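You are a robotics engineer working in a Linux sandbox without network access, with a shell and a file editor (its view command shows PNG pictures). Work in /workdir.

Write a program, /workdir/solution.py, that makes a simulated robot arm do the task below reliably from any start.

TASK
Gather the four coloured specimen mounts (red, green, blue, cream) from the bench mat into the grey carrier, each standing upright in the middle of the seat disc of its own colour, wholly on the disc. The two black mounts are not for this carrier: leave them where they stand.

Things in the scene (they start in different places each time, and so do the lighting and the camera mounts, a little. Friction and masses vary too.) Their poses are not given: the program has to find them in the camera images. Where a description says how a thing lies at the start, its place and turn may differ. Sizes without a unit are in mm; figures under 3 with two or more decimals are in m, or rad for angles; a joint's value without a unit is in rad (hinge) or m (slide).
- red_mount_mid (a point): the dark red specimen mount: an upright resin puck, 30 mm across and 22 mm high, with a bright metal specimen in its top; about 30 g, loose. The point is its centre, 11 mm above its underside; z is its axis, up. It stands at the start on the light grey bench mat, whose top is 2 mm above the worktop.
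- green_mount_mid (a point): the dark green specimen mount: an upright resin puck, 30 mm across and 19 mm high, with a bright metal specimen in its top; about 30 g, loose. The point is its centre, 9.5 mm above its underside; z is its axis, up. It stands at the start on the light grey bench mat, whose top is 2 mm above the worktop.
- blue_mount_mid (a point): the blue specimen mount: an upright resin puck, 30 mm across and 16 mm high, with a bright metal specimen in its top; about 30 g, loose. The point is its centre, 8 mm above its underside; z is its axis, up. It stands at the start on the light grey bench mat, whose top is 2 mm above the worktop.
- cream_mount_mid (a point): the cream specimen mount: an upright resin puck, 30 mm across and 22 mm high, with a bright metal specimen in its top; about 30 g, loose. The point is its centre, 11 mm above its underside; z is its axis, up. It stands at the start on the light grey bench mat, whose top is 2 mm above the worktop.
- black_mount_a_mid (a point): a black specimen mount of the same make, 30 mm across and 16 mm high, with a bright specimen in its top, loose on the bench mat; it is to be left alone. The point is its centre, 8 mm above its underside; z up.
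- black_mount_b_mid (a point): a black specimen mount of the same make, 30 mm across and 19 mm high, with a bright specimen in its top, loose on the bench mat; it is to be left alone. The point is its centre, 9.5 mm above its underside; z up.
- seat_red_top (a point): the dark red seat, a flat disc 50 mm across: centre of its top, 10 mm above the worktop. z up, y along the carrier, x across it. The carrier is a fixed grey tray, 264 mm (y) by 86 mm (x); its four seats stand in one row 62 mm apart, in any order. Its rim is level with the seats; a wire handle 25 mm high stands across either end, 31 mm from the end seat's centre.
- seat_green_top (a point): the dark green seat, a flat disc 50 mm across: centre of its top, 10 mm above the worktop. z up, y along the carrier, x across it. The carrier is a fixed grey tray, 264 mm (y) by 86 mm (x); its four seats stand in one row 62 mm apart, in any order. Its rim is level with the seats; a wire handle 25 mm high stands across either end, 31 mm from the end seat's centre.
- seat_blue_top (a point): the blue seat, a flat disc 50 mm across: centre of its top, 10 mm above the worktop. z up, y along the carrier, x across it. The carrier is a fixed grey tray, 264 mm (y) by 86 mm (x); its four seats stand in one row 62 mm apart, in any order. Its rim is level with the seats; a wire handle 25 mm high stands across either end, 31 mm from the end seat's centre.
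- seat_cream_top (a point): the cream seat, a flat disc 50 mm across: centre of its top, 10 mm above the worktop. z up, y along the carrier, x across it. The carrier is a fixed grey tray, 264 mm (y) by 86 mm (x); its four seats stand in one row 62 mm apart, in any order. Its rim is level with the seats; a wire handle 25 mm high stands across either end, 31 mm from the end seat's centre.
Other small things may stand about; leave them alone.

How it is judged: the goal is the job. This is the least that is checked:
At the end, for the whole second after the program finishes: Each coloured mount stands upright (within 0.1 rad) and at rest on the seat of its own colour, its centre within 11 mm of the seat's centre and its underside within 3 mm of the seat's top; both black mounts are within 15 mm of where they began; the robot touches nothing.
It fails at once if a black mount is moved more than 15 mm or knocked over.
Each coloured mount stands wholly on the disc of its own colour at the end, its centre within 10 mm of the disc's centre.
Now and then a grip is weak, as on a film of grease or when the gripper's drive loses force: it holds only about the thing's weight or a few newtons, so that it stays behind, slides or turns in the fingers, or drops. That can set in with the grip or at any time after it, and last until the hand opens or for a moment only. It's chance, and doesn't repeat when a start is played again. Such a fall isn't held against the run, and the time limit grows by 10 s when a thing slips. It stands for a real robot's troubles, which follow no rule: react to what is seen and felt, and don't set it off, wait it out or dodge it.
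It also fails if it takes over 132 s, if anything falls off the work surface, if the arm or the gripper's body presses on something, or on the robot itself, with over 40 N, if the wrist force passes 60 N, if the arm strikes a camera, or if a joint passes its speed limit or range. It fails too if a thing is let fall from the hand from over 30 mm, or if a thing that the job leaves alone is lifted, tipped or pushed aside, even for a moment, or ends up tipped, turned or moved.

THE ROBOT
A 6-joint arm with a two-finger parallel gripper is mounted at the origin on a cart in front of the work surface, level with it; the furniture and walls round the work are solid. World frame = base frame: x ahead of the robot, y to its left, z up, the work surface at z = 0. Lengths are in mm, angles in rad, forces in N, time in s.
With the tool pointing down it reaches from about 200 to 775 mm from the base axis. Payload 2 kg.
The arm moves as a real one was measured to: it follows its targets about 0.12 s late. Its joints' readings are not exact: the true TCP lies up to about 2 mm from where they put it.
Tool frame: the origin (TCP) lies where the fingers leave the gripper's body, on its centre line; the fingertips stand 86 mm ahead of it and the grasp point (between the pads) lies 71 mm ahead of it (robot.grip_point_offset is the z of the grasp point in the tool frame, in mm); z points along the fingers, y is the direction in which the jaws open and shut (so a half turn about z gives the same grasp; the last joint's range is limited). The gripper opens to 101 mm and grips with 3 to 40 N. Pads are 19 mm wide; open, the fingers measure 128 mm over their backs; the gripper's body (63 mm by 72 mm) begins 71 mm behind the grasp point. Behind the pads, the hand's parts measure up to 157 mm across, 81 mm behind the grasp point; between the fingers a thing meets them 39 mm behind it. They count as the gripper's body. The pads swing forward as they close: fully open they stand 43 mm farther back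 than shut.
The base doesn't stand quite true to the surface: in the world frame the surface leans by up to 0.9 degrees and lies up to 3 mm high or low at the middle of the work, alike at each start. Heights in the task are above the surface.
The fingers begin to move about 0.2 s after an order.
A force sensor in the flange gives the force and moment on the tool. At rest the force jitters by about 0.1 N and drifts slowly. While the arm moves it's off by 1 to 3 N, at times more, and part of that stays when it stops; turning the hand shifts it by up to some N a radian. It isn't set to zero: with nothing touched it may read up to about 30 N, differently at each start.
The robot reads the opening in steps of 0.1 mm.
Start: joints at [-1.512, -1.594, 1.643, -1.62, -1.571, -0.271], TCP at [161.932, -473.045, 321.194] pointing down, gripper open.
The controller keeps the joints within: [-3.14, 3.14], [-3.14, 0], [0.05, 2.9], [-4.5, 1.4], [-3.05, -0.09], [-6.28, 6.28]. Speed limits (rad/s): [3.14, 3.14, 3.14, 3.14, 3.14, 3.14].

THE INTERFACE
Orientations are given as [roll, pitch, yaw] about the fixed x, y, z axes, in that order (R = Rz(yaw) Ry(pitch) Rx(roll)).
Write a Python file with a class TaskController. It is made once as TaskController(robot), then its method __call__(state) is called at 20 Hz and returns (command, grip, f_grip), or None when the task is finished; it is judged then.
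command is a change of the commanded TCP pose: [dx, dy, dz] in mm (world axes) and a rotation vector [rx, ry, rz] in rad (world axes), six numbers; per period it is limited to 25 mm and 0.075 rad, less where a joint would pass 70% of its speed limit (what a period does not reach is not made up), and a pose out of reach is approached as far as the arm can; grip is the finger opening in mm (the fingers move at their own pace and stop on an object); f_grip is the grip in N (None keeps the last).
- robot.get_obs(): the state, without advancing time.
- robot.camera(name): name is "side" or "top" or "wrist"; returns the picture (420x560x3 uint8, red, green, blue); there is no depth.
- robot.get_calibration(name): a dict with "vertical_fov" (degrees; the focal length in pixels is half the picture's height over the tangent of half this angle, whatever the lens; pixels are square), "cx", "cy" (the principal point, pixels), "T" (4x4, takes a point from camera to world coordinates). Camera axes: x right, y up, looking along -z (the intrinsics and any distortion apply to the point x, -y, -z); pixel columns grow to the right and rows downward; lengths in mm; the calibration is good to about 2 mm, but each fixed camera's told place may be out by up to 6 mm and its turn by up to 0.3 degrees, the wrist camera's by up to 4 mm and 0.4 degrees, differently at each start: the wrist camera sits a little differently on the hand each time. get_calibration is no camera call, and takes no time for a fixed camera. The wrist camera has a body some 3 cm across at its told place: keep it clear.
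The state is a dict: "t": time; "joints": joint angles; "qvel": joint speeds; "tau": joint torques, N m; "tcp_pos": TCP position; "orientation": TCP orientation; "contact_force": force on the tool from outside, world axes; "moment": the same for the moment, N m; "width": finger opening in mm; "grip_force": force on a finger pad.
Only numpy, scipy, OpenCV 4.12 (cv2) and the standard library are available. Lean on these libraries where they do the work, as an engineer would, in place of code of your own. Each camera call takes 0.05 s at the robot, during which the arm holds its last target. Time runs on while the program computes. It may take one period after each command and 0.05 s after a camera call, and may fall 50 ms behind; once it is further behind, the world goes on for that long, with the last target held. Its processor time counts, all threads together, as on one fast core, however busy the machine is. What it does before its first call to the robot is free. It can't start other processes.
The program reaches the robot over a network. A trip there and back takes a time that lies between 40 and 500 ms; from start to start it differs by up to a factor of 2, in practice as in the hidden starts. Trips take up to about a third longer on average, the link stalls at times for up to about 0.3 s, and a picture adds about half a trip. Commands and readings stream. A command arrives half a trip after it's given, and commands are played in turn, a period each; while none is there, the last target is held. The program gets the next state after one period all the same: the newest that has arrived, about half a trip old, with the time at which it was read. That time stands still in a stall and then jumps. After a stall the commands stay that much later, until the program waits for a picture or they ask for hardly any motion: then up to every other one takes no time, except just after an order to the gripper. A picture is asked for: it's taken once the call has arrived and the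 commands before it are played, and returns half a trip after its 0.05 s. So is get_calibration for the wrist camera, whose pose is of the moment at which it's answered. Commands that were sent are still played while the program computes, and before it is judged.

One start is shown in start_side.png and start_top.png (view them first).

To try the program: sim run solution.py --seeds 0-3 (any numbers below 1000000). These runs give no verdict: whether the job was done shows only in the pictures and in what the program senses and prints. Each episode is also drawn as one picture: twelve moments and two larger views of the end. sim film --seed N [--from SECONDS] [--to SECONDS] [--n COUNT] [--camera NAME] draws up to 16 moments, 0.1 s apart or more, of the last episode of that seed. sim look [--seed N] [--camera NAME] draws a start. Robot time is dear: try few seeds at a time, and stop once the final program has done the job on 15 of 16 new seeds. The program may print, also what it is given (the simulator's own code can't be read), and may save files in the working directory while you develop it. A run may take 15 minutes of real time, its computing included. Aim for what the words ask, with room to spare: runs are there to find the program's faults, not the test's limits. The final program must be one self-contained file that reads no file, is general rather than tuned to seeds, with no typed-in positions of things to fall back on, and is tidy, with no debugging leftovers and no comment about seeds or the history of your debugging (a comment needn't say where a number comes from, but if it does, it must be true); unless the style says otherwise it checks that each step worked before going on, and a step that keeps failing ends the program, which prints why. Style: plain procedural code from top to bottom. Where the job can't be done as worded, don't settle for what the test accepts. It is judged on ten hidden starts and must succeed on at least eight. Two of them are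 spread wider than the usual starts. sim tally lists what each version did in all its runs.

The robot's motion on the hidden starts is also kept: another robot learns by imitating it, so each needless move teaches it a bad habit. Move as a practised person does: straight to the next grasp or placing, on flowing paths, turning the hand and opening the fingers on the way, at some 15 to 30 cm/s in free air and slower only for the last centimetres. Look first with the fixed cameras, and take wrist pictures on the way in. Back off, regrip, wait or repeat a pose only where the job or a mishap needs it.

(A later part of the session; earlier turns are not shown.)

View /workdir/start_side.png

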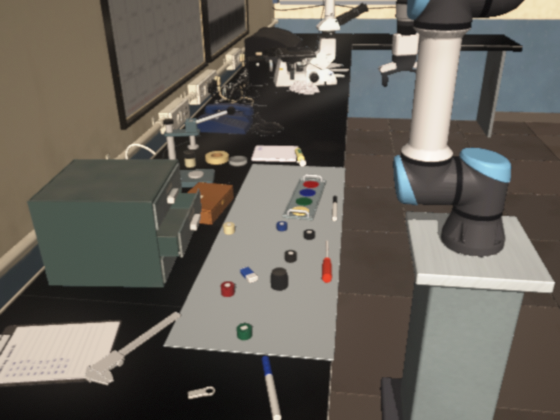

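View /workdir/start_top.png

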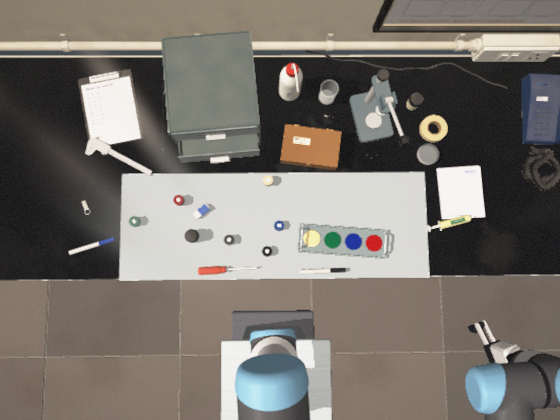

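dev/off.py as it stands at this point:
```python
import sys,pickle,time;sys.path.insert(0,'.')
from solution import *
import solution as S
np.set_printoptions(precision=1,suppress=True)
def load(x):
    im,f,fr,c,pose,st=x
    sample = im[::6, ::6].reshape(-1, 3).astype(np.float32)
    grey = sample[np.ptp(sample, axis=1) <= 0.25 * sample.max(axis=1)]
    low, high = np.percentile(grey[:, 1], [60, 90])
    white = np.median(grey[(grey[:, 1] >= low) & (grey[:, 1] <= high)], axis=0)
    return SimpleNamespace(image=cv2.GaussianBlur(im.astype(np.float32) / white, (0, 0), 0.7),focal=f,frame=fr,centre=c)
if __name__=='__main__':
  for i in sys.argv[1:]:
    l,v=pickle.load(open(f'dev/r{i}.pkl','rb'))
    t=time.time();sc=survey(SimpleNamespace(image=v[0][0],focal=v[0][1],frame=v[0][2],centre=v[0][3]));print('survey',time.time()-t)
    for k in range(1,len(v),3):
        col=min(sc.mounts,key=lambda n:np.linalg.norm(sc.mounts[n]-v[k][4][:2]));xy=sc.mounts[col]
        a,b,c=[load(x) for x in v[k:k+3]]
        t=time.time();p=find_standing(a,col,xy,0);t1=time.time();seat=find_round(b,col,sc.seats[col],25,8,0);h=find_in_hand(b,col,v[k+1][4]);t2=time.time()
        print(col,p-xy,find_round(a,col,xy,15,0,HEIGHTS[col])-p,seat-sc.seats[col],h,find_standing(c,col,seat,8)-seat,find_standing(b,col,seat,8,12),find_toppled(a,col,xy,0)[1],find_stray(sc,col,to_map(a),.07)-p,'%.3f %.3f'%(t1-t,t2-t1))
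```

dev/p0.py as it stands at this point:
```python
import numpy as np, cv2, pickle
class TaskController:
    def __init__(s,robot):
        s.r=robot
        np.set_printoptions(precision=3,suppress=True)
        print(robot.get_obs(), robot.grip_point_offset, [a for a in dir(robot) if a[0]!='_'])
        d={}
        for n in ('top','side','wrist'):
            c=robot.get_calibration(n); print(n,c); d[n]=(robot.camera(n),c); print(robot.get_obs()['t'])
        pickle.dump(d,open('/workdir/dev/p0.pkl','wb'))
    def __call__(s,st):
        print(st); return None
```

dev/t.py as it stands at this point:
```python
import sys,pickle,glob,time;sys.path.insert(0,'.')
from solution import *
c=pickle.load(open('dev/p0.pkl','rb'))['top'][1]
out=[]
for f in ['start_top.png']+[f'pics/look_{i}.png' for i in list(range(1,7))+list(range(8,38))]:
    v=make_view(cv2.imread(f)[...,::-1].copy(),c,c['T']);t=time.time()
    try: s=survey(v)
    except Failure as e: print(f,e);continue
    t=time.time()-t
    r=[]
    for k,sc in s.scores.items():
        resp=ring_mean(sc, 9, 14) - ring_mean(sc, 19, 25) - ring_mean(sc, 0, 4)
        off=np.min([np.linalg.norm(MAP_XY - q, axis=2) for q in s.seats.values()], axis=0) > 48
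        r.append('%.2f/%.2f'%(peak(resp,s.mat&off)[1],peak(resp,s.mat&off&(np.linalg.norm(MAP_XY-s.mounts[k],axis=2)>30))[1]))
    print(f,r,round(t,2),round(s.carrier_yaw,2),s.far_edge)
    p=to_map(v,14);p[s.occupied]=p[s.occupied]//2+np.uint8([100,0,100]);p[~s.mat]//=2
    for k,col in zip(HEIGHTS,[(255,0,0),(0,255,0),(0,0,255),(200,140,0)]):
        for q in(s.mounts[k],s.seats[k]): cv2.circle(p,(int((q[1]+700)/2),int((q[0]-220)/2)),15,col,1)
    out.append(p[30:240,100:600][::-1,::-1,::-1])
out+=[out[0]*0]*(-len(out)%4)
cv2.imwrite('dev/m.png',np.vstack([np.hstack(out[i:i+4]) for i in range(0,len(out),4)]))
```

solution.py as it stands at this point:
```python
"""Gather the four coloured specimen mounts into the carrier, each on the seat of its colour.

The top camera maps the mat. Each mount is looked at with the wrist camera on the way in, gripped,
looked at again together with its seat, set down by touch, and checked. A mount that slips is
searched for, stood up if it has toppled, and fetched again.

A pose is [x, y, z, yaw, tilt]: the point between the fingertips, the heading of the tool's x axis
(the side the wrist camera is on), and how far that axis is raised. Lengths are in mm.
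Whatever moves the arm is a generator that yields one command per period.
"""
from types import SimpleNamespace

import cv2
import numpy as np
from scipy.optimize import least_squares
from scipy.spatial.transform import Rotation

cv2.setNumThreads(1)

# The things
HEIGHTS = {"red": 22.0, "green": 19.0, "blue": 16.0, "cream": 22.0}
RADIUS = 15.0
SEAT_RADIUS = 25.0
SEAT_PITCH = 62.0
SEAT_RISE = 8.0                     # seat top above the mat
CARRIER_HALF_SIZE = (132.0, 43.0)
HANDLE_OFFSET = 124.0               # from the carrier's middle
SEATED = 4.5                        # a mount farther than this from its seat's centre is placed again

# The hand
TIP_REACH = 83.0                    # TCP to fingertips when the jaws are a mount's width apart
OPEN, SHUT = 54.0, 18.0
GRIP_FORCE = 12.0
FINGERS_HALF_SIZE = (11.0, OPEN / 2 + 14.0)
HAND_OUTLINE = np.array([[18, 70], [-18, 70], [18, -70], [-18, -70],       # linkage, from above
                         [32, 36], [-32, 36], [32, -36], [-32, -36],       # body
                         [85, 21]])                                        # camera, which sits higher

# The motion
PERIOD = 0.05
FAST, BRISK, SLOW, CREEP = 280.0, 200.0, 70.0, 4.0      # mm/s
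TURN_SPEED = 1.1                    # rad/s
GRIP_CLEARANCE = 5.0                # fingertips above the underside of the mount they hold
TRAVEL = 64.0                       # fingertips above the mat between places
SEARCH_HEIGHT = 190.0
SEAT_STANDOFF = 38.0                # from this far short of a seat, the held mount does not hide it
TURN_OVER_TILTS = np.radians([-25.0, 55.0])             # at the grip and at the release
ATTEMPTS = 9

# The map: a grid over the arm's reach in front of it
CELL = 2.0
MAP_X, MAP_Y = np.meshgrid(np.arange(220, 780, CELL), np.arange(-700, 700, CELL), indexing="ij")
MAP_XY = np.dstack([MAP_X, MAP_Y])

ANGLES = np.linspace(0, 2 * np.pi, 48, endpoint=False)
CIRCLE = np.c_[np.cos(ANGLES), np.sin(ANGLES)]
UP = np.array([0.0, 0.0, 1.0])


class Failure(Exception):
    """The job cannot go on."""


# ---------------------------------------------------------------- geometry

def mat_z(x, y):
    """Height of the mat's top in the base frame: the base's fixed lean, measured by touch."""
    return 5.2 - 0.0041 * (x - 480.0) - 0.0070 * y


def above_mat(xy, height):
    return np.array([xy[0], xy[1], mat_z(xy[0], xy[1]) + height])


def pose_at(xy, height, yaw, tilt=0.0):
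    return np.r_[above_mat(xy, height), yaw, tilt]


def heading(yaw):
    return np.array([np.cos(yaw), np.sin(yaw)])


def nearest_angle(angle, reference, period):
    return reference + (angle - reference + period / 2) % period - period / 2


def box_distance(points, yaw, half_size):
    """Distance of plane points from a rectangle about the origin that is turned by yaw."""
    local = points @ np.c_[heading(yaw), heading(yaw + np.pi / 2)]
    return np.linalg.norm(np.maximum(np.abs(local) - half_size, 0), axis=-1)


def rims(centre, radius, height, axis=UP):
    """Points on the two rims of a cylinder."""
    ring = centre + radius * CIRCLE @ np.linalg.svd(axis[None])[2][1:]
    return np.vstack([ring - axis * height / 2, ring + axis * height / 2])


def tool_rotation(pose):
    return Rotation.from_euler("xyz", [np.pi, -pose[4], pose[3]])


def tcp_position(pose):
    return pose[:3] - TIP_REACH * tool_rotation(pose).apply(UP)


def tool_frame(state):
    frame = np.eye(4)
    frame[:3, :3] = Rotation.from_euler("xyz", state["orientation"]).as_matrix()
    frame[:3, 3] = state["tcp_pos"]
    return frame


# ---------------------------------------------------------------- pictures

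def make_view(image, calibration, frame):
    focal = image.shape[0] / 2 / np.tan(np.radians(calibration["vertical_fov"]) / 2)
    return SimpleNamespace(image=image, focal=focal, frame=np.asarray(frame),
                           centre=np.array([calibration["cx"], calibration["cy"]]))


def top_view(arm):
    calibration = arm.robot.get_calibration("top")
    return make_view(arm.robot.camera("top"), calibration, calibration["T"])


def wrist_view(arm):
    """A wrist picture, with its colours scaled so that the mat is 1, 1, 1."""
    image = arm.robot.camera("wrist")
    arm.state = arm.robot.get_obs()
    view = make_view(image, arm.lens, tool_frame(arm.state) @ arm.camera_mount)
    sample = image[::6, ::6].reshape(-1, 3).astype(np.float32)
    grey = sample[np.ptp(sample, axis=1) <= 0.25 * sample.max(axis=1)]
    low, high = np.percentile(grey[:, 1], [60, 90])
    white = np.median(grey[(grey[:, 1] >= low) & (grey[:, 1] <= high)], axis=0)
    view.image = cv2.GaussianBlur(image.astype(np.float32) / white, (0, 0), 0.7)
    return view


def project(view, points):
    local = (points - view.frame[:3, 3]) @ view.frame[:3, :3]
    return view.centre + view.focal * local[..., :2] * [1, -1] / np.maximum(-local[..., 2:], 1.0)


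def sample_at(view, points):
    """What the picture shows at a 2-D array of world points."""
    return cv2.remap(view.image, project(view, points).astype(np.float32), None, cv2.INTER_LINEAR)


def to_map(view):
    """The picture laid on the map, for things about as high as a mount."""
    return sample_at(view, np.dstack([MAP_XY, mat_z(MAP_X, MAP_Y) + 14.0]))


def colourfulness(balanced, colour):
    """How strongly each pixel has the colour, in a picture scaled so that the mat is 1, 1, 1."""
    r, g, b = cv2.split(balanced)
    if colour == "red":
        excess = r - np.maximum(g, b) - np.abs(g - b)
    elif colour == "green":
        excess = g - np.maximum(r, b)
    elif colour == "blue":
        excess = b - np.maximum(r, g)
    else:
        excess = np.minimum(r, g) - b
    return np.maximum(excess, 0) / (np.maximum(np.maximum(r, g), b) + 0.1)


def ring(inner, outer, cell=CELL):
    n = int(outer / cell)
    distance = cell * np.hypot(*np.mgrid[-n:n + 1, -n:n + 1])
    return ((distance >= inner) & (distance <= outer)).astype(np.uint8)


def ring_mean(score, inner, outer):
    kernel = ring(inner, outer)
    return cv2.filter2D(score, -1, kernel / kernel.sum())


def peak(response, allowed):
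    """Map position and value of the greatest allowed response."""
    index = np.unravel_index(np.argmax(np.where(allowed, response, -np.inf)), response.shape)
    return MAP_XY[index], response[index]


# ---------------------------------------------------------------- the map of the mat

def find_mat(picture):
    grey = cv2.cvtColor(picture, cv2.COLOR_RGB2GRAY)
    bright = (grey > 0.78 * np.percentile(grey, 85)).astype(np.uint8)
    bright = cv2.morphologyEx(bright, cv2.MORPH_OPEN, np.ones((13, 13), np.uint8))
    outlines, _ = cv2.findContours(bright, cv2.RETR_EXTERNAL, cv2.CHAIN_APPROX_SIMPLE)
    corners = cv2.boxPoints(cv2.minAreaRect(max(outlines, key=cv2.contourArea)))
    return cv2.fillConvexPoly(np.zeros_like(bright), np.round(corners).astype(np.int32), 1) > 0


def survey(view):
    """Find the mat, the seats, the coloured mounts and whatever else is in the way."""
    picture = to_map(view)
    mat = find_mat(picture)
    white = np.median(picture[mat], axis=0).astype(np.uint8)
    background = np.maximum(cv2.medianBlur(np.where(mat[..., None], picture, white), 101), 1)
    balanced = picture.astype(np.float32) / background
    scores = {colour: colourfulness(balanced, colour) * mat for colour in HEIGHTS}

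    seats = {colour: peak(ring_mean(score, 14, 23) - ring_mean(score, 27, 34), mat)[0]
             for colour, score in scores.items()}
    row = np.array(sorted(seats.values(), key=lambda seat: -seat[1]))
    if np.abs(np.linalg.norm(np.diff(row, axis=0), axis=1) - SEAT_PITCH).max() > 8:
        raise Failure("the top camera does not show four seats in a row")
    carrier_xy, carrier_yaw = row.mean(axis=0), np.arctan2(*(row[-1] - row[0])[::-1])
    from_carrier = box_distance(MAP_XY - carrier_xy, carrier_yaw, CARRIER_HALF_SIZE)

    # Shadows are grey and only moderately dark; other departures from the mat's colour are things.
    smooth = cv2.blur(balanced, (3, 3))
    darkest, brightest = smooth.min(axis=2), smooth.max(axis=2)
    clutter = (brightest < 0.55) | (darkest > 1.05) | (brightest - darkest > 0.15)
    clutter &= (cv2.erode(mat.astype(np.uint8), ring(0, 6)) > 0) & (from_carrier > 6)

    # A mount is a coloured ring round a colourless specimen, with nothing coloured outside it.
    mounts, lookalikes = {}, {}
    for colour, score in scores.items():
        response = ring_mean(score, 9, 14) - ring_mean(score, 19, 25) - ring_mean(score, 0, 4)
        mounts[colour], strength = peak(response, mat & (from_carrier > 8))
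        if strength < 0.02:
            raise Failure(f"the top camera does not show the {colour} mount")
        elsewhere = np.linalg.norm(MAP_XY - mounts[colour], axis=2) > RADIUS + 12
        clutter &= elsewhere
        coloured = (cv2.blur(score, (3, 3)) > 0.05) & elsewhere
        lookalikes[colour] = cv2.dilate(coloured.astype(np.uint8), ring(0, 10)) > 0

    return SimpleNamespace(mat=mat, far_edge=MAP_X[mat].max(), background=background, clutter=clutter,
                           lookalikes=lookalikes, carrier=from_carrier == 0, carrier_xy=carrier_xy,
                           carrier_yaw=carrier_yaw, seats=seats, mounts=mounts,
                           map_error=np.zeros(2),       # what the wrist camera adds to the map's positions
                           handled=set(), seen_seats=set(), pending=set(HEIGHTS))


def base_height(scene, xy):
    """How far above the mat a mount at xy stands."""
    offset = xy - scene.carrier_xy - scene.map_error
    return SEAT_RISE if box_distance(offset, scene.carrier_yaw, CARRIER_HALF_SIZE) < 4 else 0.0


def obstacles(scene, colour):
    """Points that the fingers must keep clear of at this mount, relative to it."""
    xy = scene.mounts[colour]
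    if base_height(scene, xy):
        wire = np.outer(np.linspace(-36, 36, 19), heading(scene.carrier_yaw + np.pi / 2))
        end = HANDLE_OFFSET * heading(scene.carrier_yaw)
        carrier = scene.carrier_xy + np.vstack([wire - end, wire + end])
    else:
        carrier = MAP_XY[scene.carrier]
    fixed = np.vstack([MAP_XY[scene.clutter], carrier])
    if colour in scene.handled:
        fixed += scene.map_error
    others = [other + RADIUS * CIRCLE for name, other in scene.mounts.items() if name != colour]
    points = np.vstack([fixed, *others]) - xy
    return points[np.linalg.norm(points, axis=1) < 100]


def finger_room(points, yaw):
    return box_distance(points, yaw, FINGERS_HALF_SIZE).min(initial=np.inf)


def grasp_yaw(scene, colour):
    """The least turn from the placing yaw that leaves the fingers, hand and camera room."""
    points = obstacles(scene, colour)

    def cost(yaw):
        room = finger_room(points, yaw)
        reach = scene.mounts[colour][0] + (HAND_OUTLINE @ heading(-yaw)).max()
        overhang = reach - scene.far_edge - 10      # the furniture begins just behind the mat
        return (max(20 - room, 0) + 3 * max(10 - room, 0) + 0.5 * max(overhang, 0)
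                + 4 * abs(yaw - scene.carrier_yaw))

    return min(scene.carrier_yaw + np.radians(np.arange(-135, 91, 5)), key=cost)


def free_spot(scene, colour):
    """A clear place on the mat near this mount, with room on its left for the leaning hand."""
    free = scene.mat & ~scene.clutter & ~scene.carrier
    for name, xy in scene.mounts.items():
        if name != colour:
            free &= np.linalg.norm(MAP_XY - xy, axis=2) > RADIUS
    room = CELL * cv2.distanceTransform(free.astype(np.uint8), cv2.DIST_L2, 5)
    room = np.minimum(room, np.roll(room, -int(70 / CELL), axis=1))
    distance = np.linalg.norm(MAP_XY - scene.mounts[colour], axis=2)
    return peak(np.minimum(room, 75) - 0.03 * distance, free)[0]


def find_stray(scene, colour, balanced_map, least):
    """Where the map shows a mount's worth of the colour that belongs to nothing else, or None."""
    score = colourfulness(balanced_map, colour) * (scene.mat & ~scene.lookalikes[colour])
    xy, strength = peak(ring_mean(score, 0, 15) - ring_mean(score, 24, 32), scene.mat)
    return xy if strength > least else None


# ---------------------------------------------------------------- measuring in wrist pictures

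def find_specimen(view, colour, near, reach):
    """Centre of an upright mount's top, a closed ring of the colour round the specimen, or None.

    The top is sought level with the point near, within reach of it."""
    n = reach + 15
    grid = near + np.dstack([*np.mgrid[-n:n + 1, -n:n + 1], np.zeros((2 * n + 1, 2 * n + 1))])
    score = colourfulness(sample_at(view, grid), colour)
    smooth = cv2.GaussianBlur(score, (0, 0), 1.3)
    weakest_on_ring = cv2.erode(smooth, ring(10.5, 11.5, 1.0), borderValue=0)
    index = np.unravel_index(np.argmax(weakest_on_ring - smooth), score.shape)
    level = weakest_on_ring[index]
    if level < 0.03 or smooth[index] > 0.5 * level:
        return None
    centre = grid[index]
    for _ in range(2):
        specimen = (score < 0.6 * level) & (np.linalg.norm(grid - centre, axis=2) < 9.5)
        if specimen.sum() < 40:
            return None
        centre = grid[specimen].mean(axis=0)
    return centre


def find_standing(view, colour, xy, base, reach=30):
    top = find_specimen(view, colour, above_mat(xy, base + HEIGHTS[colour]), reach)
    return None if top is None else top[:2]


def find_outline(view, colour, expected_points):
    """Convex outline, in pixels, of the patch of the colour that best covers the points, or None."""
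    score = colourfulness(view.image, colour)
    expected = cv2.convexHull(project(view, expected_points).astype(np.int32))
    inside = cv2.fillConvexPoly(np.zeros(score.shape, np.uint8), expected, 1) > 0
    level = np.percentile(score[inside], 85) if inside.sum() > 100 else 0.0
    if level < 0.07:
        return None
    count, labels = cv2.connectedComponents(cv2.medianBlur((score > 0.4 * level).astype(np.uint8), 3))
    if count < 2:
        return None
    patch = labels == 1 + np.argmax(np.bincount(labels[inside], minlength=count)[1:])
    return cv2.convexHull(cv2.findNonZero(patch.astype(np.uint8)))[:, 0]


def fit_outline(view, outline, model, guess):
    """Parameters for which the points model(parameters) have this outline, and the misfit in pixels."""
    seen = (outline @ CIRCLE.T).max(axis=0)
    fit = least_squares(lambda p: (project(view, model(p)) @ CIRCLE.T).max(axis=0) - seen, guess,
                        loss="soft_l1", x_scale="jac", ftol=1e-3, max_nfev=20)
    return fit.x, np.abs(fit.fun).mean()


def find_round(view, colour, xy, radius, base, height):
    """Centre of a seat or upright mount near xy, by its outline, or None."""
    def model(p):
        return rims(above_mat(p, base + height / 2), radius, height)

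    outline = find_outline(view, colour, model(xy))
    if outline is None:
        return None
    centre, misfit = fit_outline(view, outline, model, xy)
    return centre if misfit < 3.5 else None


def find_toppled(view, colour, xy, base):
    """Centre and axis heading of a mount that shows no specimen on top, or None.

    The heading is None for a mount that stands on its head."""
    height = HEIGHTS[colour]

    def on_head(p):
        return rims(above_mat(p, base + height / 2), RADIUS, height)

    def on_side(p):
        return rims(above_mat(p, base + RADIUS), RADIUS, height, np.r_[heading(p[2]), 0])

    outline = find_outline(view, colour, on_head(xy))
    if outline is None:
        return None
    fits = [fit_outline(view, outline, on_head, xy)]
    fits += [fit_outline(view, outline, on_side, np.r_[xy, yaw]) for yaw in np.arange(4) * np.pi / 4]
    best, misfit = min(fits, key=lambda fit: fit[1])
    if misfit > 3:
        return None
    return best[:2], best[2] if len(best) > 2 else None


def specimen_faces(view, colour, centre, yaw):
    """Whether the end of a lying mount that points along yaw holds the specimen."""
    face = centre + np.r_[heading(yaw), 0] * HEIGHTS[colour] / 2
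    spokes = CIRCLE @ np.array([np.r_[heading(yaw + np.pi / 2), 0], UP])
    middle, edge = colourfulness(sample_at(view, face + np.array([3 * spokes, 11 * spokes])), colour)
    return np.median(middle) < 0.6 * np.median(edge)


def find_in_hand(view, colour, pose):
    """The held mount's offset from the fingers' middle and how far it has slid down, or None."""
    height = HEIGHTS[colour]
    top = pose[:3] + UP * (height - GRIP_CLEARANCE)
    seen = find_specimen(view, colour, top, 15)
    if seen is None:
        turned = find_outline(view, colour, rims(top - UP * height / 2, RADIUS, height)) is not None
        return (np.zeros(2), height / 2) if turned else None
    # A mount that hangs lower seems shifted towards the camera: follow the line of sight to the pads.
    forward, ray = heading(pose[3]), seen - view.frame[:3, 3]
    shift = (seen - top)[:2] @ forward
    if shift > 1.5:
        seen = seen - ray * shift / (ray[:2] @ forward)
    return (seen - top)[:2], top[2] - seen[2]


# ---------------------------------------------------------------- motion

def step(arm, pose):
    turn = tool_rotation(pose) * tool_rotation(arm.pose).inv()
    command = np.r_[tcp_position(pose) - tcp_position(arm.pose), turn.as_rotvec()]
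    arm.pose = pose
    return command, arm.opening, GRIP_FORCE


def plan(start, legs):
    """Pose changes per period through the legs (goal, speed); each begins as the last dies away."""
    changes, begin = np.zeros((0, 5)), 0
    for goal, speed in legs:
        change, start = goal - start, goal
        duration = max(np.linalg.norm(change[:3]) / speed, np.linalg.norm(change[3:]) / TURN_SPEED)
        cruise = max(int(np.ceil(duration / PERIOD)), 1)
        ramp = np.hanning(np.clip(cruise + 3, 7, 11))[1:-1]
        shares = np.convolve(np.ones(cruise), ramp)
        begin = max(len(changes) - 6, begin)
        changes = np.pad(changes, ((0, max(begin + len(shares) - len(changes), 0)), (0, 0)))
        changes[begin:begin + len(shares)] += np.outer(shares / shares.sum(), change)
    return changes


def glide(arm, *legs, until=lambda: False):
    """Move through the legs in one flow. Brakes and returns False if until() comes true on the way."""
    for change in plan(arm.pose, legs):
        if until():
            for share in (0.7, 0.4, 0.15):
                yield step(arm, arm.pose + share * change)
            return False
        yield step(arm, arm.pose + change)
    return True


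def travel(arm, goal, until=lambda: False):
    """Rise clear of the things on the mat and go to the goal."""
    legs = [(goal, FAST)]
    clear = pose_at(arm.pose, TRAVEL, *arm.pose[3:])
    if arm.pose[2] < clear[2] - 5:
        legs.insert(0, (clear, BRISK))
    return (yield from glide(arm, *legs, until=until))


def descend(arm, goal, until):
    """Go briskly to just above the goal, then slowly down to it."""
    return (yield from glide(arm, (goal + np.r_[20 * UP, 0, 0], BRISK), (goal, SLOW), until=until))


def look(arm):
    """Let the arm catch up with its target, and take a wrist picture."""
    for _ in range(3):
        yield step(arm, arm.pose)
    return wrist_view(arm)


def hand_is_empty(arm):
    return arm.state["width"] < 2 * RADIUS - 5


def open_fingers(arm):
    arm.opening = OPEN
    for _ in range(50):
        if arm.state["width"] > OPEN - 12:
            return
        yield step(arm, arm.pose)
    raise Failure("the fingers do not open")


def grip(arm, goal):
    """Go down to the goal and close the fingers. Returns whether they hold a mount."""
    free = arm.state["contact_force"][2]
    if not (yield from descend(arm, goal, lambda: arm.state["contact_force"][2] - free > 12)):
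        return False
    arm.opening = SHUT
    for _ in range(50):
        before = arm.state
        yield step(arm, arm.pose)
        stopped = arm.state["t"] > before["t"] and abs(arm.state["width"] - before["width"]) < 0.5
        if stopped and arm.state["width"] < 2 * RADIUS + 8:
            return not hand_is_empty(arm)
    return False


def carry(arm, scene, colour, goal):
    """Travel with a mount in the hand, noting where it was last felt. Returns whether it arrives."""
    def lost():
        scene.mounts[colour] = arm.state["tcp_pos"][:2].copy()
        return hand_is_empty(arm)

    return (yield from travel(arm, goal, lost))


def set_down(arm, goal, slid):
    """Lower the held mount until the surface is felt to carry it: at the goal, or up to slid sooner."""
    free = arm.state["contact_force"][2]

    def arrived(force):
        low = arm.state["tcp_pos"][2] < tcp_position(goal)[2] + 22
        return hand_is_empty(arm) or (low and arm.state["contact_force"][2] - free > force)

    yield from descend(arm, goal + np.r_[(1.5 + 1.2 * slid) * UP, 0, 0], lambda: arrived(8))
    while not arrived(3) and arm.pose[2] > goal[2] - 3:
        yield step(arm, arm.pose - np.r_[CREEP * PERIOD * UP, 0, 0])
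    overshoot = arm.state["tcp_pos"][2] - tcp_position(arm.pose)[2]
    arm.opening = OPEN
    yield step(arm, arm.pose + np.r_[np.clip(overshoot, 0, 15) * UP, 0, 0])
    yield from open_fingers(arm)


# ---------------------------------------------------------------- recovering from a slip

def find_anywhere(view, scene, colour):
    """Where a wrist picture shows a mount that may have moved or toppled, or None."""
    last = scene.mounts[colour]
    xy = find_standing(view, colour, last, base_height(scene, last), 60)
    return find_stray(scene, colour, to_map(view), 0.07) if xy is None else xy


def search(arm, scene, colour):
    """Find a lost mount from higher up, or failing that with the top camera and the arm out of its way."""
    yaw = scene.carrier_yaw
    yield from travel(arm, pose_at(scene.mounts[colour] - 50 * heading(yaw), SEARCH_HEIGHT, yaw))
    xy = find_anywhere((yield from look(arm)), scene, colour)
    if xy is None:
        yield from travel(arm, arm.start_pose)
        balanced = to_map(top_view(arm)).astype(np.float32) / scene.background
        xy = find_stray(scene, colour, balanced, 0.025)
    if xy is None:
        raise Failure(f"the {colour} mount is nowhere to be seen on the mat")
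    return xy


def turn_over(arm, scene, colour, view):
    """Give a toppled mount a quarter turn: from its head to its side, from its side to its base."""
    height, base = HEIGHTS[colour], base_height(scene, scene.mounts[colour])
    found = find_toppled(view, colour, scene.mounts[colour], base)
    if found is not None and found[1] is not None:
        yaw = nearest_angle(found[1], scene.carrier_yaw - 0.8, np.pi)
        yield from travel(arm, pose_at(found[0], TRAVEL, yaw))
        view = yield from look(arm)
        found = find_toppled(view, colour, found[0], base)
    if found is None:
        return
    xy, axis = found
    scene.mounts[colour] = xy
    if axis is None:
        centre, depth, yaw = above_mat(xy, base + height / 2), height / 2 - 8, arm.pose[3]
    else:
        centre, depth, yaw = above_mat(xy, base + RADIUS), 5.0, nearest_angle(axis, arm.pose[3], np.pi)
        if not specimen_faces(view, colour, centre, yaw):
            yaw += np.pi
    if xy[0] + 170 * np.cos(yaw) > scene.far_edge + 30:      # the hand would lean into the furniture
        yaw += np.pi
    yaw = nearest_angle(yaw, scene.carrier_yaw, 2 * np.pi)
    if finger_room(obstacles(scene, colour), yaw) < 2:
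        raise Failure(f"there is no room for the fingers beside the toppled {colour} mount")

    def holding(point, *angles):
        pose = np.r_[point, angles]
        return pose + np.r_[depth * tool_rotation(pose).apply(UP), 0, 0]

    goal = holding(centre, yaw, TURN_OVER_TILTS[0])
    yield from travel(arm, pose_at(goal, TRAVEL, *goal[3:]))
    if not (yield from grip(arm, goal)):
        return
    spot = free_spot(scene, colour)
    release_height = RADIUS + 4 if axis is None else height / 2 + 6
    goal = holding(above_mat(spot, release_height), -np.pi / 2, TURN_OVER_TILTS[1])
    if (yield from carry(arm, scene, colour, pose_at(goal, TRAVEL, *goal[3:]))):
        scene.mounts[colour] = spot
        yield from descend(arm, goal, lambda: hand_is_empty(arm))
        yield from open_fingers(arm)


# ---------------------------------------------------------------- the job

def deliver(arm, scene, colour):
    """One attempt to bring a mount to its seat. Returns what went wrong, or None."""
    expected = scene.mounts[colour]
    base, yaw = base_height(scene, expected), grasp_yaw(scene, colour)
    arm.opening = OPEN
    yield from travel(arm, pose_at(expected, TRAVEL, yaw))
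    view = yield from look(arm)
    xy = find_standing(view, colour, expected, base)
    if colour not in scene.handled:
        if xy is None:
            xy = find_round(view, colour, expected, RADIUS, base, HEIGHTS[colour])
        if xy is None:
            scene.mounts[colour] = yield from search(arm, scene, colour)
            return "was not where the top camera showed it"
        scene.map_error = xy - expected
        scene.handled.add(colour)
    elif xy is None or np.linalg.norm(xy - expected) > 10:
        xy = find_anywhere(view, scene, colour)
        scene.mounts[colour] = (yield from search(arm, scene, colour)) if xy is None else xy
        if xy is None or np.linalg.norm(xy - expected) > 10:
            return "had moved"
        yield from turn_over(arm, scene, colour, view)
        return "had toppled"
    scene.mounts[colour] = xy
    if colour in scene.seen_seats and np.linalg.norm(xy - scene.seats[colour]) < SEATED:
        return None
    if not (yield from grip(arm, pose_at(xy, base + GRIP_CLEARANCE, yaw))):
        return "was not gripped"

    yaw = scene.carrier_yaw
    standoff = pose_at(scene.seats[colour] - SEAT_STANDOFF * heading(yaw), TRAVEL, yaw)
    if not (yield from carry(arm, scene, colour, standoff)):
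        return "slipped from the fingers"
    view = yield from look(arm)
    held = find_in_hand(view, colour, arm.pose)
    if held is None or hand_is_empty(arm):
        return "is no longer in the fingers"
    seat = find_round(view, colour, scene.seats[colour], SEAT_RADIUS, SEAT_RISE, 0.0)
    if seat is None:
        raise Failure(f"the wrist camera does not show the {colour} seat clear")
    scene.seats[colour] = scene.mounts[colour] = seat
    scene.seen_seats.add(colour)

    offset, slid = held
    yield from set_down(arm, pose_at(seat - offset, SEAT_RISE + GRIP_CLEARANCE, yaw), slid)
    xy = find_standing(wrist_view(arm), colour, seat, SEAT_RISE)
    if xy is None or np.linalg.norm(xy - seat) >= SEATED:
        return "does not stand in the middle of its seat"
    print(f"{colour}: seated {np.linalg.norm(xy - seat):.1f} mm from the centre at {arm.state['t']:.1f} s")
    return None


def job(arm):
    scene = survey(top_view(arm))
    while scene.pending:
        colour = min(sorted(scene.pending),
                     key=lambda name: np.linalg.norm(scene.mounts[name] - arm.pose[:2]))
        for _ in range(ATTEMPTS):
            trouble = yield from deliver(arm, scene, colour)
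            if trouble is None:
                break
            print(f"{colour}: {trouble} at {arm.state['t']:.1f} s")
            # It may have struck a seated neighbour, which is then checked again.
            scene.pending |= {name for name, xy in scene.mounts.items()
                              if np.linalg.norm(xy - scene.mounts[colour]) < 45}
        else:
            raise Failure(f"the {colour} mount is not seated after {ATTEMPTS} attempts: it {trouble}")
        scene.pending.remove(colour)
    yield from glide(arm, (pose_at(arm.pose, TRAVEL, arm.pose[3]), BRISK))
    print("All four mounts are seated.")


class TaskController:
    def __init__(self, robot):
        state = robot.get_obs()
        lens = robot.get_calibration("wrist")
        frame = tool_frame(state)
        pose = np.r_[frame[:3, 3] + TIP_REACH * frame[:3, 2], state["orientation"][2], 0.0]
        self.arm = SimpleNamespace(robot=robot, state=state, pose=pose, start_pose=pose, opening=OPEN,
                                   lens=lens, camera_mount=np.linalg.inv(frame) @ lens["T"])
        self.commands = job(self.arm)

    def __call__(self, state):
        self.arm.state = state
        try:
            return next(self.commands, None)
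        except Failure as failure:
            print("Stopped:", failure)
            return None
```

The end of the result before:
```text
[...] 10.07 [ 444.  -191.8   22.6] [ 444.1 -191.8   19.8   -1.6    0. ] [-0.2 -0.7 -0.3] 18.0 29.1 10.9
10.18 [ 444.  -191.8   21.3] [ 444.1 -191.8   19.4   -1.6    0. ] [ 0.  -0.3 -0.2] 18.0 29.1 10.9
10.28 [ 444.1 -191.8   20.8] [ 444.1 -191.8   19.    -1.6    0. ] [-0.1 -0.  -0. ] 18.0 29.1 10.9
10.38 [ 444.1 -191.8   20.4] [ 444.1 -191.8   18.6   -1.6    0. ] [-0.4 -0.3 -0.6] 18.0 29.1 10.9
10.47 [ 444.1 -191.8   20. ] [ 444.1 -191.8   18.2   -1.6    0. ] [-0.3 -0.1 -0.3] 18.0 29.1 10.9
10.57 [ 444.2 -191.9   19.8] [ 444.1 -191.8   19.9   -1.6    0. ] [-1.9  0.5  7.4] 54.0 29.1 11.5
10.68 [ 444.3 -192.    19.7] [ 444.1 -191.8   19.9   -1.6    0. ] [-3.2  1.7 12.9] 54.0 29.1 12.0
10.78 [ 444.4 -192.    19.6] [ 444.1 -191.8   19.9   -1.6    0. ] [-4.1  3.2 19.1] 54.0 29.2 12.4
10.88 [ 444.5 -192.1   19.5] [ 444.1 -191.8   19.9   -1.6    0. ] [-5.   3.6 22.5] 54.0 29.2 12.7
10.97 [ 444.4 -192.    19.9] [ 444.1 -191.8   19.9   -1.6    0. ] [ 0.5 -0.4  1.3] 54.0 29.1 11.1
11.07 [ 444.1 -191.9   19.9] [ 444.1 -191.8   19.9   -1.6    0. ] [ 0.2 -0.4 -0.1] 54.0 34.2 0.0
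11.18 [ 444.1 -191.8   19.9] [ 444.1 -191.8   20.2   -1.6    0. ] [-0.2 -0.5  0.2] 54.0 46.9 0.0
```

```bash
cd /workdir; python3 - <<'E'
s=open('solution.py').read()
def rep(a,b):
    global s
    assert s.count(a)==1,a
    s=s.replace(a,b)
rep("FINGERS_HALF_SIZE = (11.0, OPEN / 2 + 14.0)\n","FINGER_MIDDLE, FINGER_HALF_SIZE = 28.0, (10.0, 13.0)       # what a closing finger sweeps, from above\n")
rep("    return box_distance(points, yaw, FINGERS_HALF_SIZE).min(initial=np.inf)\n",
"""    finger = FINGER_MIDDLE * heading(yaw + np.pi / 2)
    relative = np.vstack([points - finger, points + finger])
    return box_distance(relative, yaw, FINGER_HALF_SIZE).min(initial=np.inf)
""")
rep('''    if xy[0] + 170 * np.cos(yaw) > scene.far_edge + 30:      # the hand would lean into the furniture
        yaw += np.pi
    yaw = nearest_angle(yaw, scene.carrier_yaw, 2 * np.pi)
    if finger_room(obstacles(scene, colour), yaw) < 2:
        raise Failure(f"there is no room for the fingers beside the toppled {colour} mount")
''','''    if xy[0] + 110 * np.cos(yaw) > scene.far_edge + 20:     # the camera would meet the furniture
        yaw += np.pi
    yaw = nearest_angle(yaw, scene.carrier_yaw, 2 * np.pi)
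    points = obstacles(scene, colour)
    if finger_room(points, yaw) == 0:
        raise Failure(f"there is no room for the fingers beside the toppled {colour} mount")
    # In a tight place the hand grips upright; the smaller turn still lets a lying mount fall on its end.
    tight = (finger_room(points - 12 * heading(yaw), yaw) < 5
             or xy[0] + 190 * np.cos(yaw) > scene.far_edge + 30)
''')
rep("holding(centre, yaw, TURN_OVER_TILTS[0])","holding(centre, yaw, 0.0 if tight else GRIP_TILT)")
rep('''    release_height = RADIUS + 4 if axis is None else height / 2 + 6
    goal = holding(above_mat(spot, release_height), -np.pi / 2, TURN_OVER_TILTS[1])
''','''    goal = holding(above_mat(spot, RADIUS + 5), -np.pi / 2, RELEASE_TILT)
''')
rep("TURN_OVER_TILTS = np.radians([-25.0, 55.0])             # at the grip and at the release","GRIP_TILT, RELEASE_TILT = np.radians([-25.0, 55.0])     # for turning a toppled mount over")
rep('''        yield step(arm, arm.pose - np.r_[CREEP * PERIOD * UP, 0, 0])
''','''        speed = CREEP if arm.pose[2] < goal[2] + 2 else 2.5 * CREEP
        yield step(arm, arm.pose - np.r_[speed * PERIOD * UP, 0, 0])
''')
rep('''        return "was not gripped"
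''','''        return "was not gripped"
    gripped_width = arm.state["width"]
''')
rep('''    offset, slid = held
''','''    offset, slid = held
    if abs(arm.state["width"] - gripped_width) > 0.5:       # the grip has changed, so it may hang lower
        slid = max(slid, HEIGHTS[colour] / 2)
''')
rep('''    if seat is None:
        raise Failure(f"the wrist camera does not show the {colour} seat clear")
''','''    if seat is None:
        print(f"{colour}: the wrist camera does not make out the seat; going by the top camera")
        seat = scene.seats[colour] + (0 if colour in scene.seen_seats else scene.map_error)
''')
rep('''    return wrist_view(arm)


def hand''','''    view = wrist_view(arm)
    # Near the edge of its reach the arm may have dropped part of a command.
    shortfall = arm.state["tcp_pos"] - tcp_position(arm.pose)
    if np.linalg.norm(shortfall) > 3 and np.abs(arm.state["qvel"]).max() < 0.03:
        arm.pose = arm.pose + np.r_[shortfall, 0, 0]
    return view


def hand''')
rep("    if level < 0.07:\n","    if level < 0.05:\n")
rep('''    if not (yield from descend(arm, goal, lambda: arm.state["contact_force"][2] - free > 12)):
''','''    if not (yield from descend(arm, goal, lambda: arm.state["contact_force"][2] - free > 12)):
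''')
open('solution.py','w').write(s)
E
cat > dev/mg.py <<'E'
import sys,glob;sys.path.insert(0,'dev')
from off import *
for f in sorted(glob.glob('dev/r????.pkl')):
    l,v=pickle.load(open(f,'rb'))
    sc=survey(SimpleNamespace(image=v[0][0],focal=v[0][1],frame=v[0][2],centre=v[0][3]))
    lv=[];err=[]
    for x in v[1:]:
        a=load(x);p=x[4]
        if abs(p[2]-mat_z(*p[:2])-64)<3:
            err.append(np.linalg.norm(x[2][:3,3]-0)*0)
            for xy,h in((sc.seats['cream'],8),(sc.mounts['cream'],22)):
                if np.linalg.norm(xy-p[:2]-(38*heading(p[3]) if h==8 else 0))<12:
                    lv.append(np.median(colourfulness(sample_at(a,rims(above_mat(xy,h),11,0)[None]),'cream')))
    r=[]
    for c in HEIGHTS:
        y=grasp_yaw(sc,c);r.append('%4.0f/%3.0f'%(np.degrees(y-sc.carrier_yaw),min(99,finger_room(obstacles(sc,c),y))))
    print(f,np.round(np.array(lv)*100),r,sc.far_edge)
c=pickle.load(open('dev/p0.pkl','rb'))['top'][1]
for f in [f'pics/look_{i}.png' for i in list(range(1,7))+list(range(8,38))]:
    v=make_view(cv2.imread(f)[...,::-1].copy(),c,c['T']);sc=survey(v)
    s=colourfulness(to_map(v).astype('f4')/sc.background,'cream')*sc.mat;R=ring_mean(s,14,23)-ring_mean(s,27,34)
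    r=[]
    for k in HEIGHTS:
        y=grasp_yaw(sc,k);r.append('%4.0f/%3.0f'%(np.degrees(y-sc.carrier_yaw),min(99,finger_room(obstacles(sc,k),y))))
    print(f,'%.2f %.2f'%(peak(R,sc.mat)[1],peak(R,sc.mat&(np.linalg.norm(MAP_XY-sc.seats['cream'],axis=2)>40))[1]),r)
E
python3 dev/mg.py
```

```text
dev/r0192.pkl [ 0. 27.] ['   0/ 39', '   0/ 69', ' -60/ 21', '   0/ 99'] 644.0
dev/r0783.pkl [ 1. 28.] ['   0/ 39', '   0/ 24', '   0/ 23', '   0/ 23'] 648.0
dev/r0918.pkl [ 0. 29.] [' -25/ 23', '   0/ 46', ' -20/ 20', '   0/ 99'] 636.0
dev/r3351.pkl [16. 27.] ['   0/ 39', ' -40/ 21', '  15/ 21', '   0/ 23'] 648.0
dev/r3731.pkl [17. 27.] ['   0/ 27', '   0/ 99', '   0/ 34', '   0/ 99'] 648.0
dev/r4063.pkl [ 1. 28.] ['   0/ 23', '  35/ 20', '   0/ 31', '  35/ 20'] 650.0
dev/r4082.pkl [15. 27.] ['   0/ 45', '  70/  8', ' -40/ 20', '   0/ 45'] 642.0
dev/r4116.pkl [ 2. 28.] ['   0/ 40', '   0/ 24', '   0/ 25', '   0/ 24'] 638.0
dev/r4983.pkl [ 7. 24.] [' -60/ 43', '   0/ 27', ' -10/ 23', '   0/ 55'] 640.0
dev/r5945.pkl [ 3. 28. 28.] ['   0/ 39', '   0/ 30', ' -50/ 21', '   0/ 28'] 638.0
dev/r6347.pkl [17. 23.] ['   0/ 99', '   0/ 57', ' -20/ 20', '  20/ 21'] 644.0
dev/r7788.pkl [17. 26.] ['   0/ 99', ' -65/ 99', '   0/ 27', '   0/ 27'] 644.0
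dev/r8566.pkl [ 0. 21.] ['   0/ 54', ' -60/ 22', '  45/ 22', '   0/ 48'] 644.0
dev/r9661.pkl [17. 28.] [' -10/ 20', '   0/ 34', '   0/ 40', '   0/ 41'] 646.0
pics/look_1.png 0.15 0.05 ['   0/ 51', ' -30/ 20', '   0/ 60', '   0/ 99']
pics/look_2.png 0.23 0.04 ['   0/ 39', ' -40/ 20', '  20/ 21', '   0/ 22']
pics/look_3.png 0.10 0.04 ['   0/ 49', '   0/ 99', '   0/ 29', '   0/ 50']
pics/look_4.png 0.11 0.04 ['   0/ 22', '   0/ 99', '   0/ 99', '   0/ 61']
pics/look_5.png 0.07 0.04 ['  40/ 20', ' -35/ 20', '  30/ 21', ' -80/ 53']
pics/look_6.png 0.07 0.02 ['   0/ 99', '   0/ 53', ' -20/ 20', '  25/ 22']
pics/look_8.png 0.12 0.03 ['   0/ 54', '   0/ 63', '  15/ 21', '   0/ 52']
pics/look_9.png 0.21 0.04 ['  70/ 23', '   0/ 27', ' -45/ 69', '   0/ 27']
pics/look_10.png 0.08 0.04 ['   0/ 20', '   0/ 18', '   0/ 28', '   0/ 35']
pics/look_11.png 0.11 0.04 ['   0/ 66', '   0/ 35', '   0/ 45', '   0/ 35']
pics/look_12.png 0.16 0.04 ['   0/ 24', '   0/ 99', '   0/ 43', '   0/ 54']
pics/look_13.png 0.05 0.03 ['   0/ 99', '  25/ 20', ' -30/ 99', '  45/ 22']
pics/look_14.png 0.11 0.04 ['   0/ 60', '  30/ 21', '   0/ 99', ' -45/ 21']
pics/look_15.png 0.15 0.04 [' -45/ 23', ' -75/ 36', '   0/ 27', '   0/ 51']
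pics/look_16.png 0.16 0.04 ['   0/ 99', '  -5/ 20', '  -5/ 20', '   0/ 35']
pics/look_17.png 0.12 0.03 ['   0/ 46', '   0/ 24', '   0/ 31', '   0/ 38']
pics/look_18.png 0.19 0.05 ['   0/ 45', '  70/ 10', ' -45/ 21', '   0/ 45']
pics/look_19.png 0.13 0.03 ['   0/ 37', '   0/ 23', '   0/ 24', '   0/ 24']
pics/look_20.png 0.10 0.04 ['   0/ 99', ' -45/ 99', '   0/ 24', '   0/ 24']
pics/look_21.png 0.24 0.05 [' -15/ 20', '   0/ 33', '   0/ 37', '   0/ 40']
pics/look_22.png 0.05 0.04 [' -20/ 20', '   0/ 46', ' -20/ 20', '   0/ 99']
pics/look_23.png 0.20 0.04 ['   0/ 39', '   0/ 23', '   0/ 26', '   0/ 23']
pics/look_24.png 0.14 0.03 [' -60/ 43', '   0/ 25', ' -10/ 21', '   0/ 54']
pics/look_25.png 0.14 0.04 ['   0/ 25', '   0/ 99', '   0/ 32', '   0/ 99']
pics/look_26.png 0.10 0.04 ['   0/ 39', '   0/ 69', ' -60/ 20', '   0/ 99']
pics/look_27.png 0.16 0.04 ['   0/ 28', ' -50/ 27', '   0/ 46', '   0/ 28']
pics/look_28.png 0.17 0.03 ['   0/ 37', '   0/ 27', ' -50/ 21', '   0/ 27']
pics/look_29.png 0.07 0.04 ['   0/ 23', '  40/ 23', '   0/ 25', '  40/ 23']
pics/look_30.png 0.09 0.04 ['   0/ 50', ' -55/ 20', '  45/ 21', '   0/ 46']
pics/look_31.png 0.14 0.04 [' -65/ 22', '   0/ 40', '  15/ 21', '   0/ 34']
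pics/look_32.png 0.11 0.03 ['   0/ 25', '   0/ 25', ' -20/ 20', ' -20/ 20']
pics/look_33.png 0.19 0.03 [' -10/ 20', '   0/ 52', '   0/ 37', ' -10/ 20']
pics/look_34.png 0.15 0.03 ['  10/ 22', '   0/ 99', '  15/ 21', '   0/ 34']
pics/look_35.png 0.18 0.04 [' -15/ 20', ' -65/ 35', '   0/ 99', '   0/ 32']
pics/look_36.png 0.14 0.03 ['   0/ 37', '   0/ 99', '   0/ 49', '   0/ 38']
pics/look_37.png 0.11 0.04 ['  15/ 21', ' -25/ 20', ' -25/ 20', ' -50/ 99']
```

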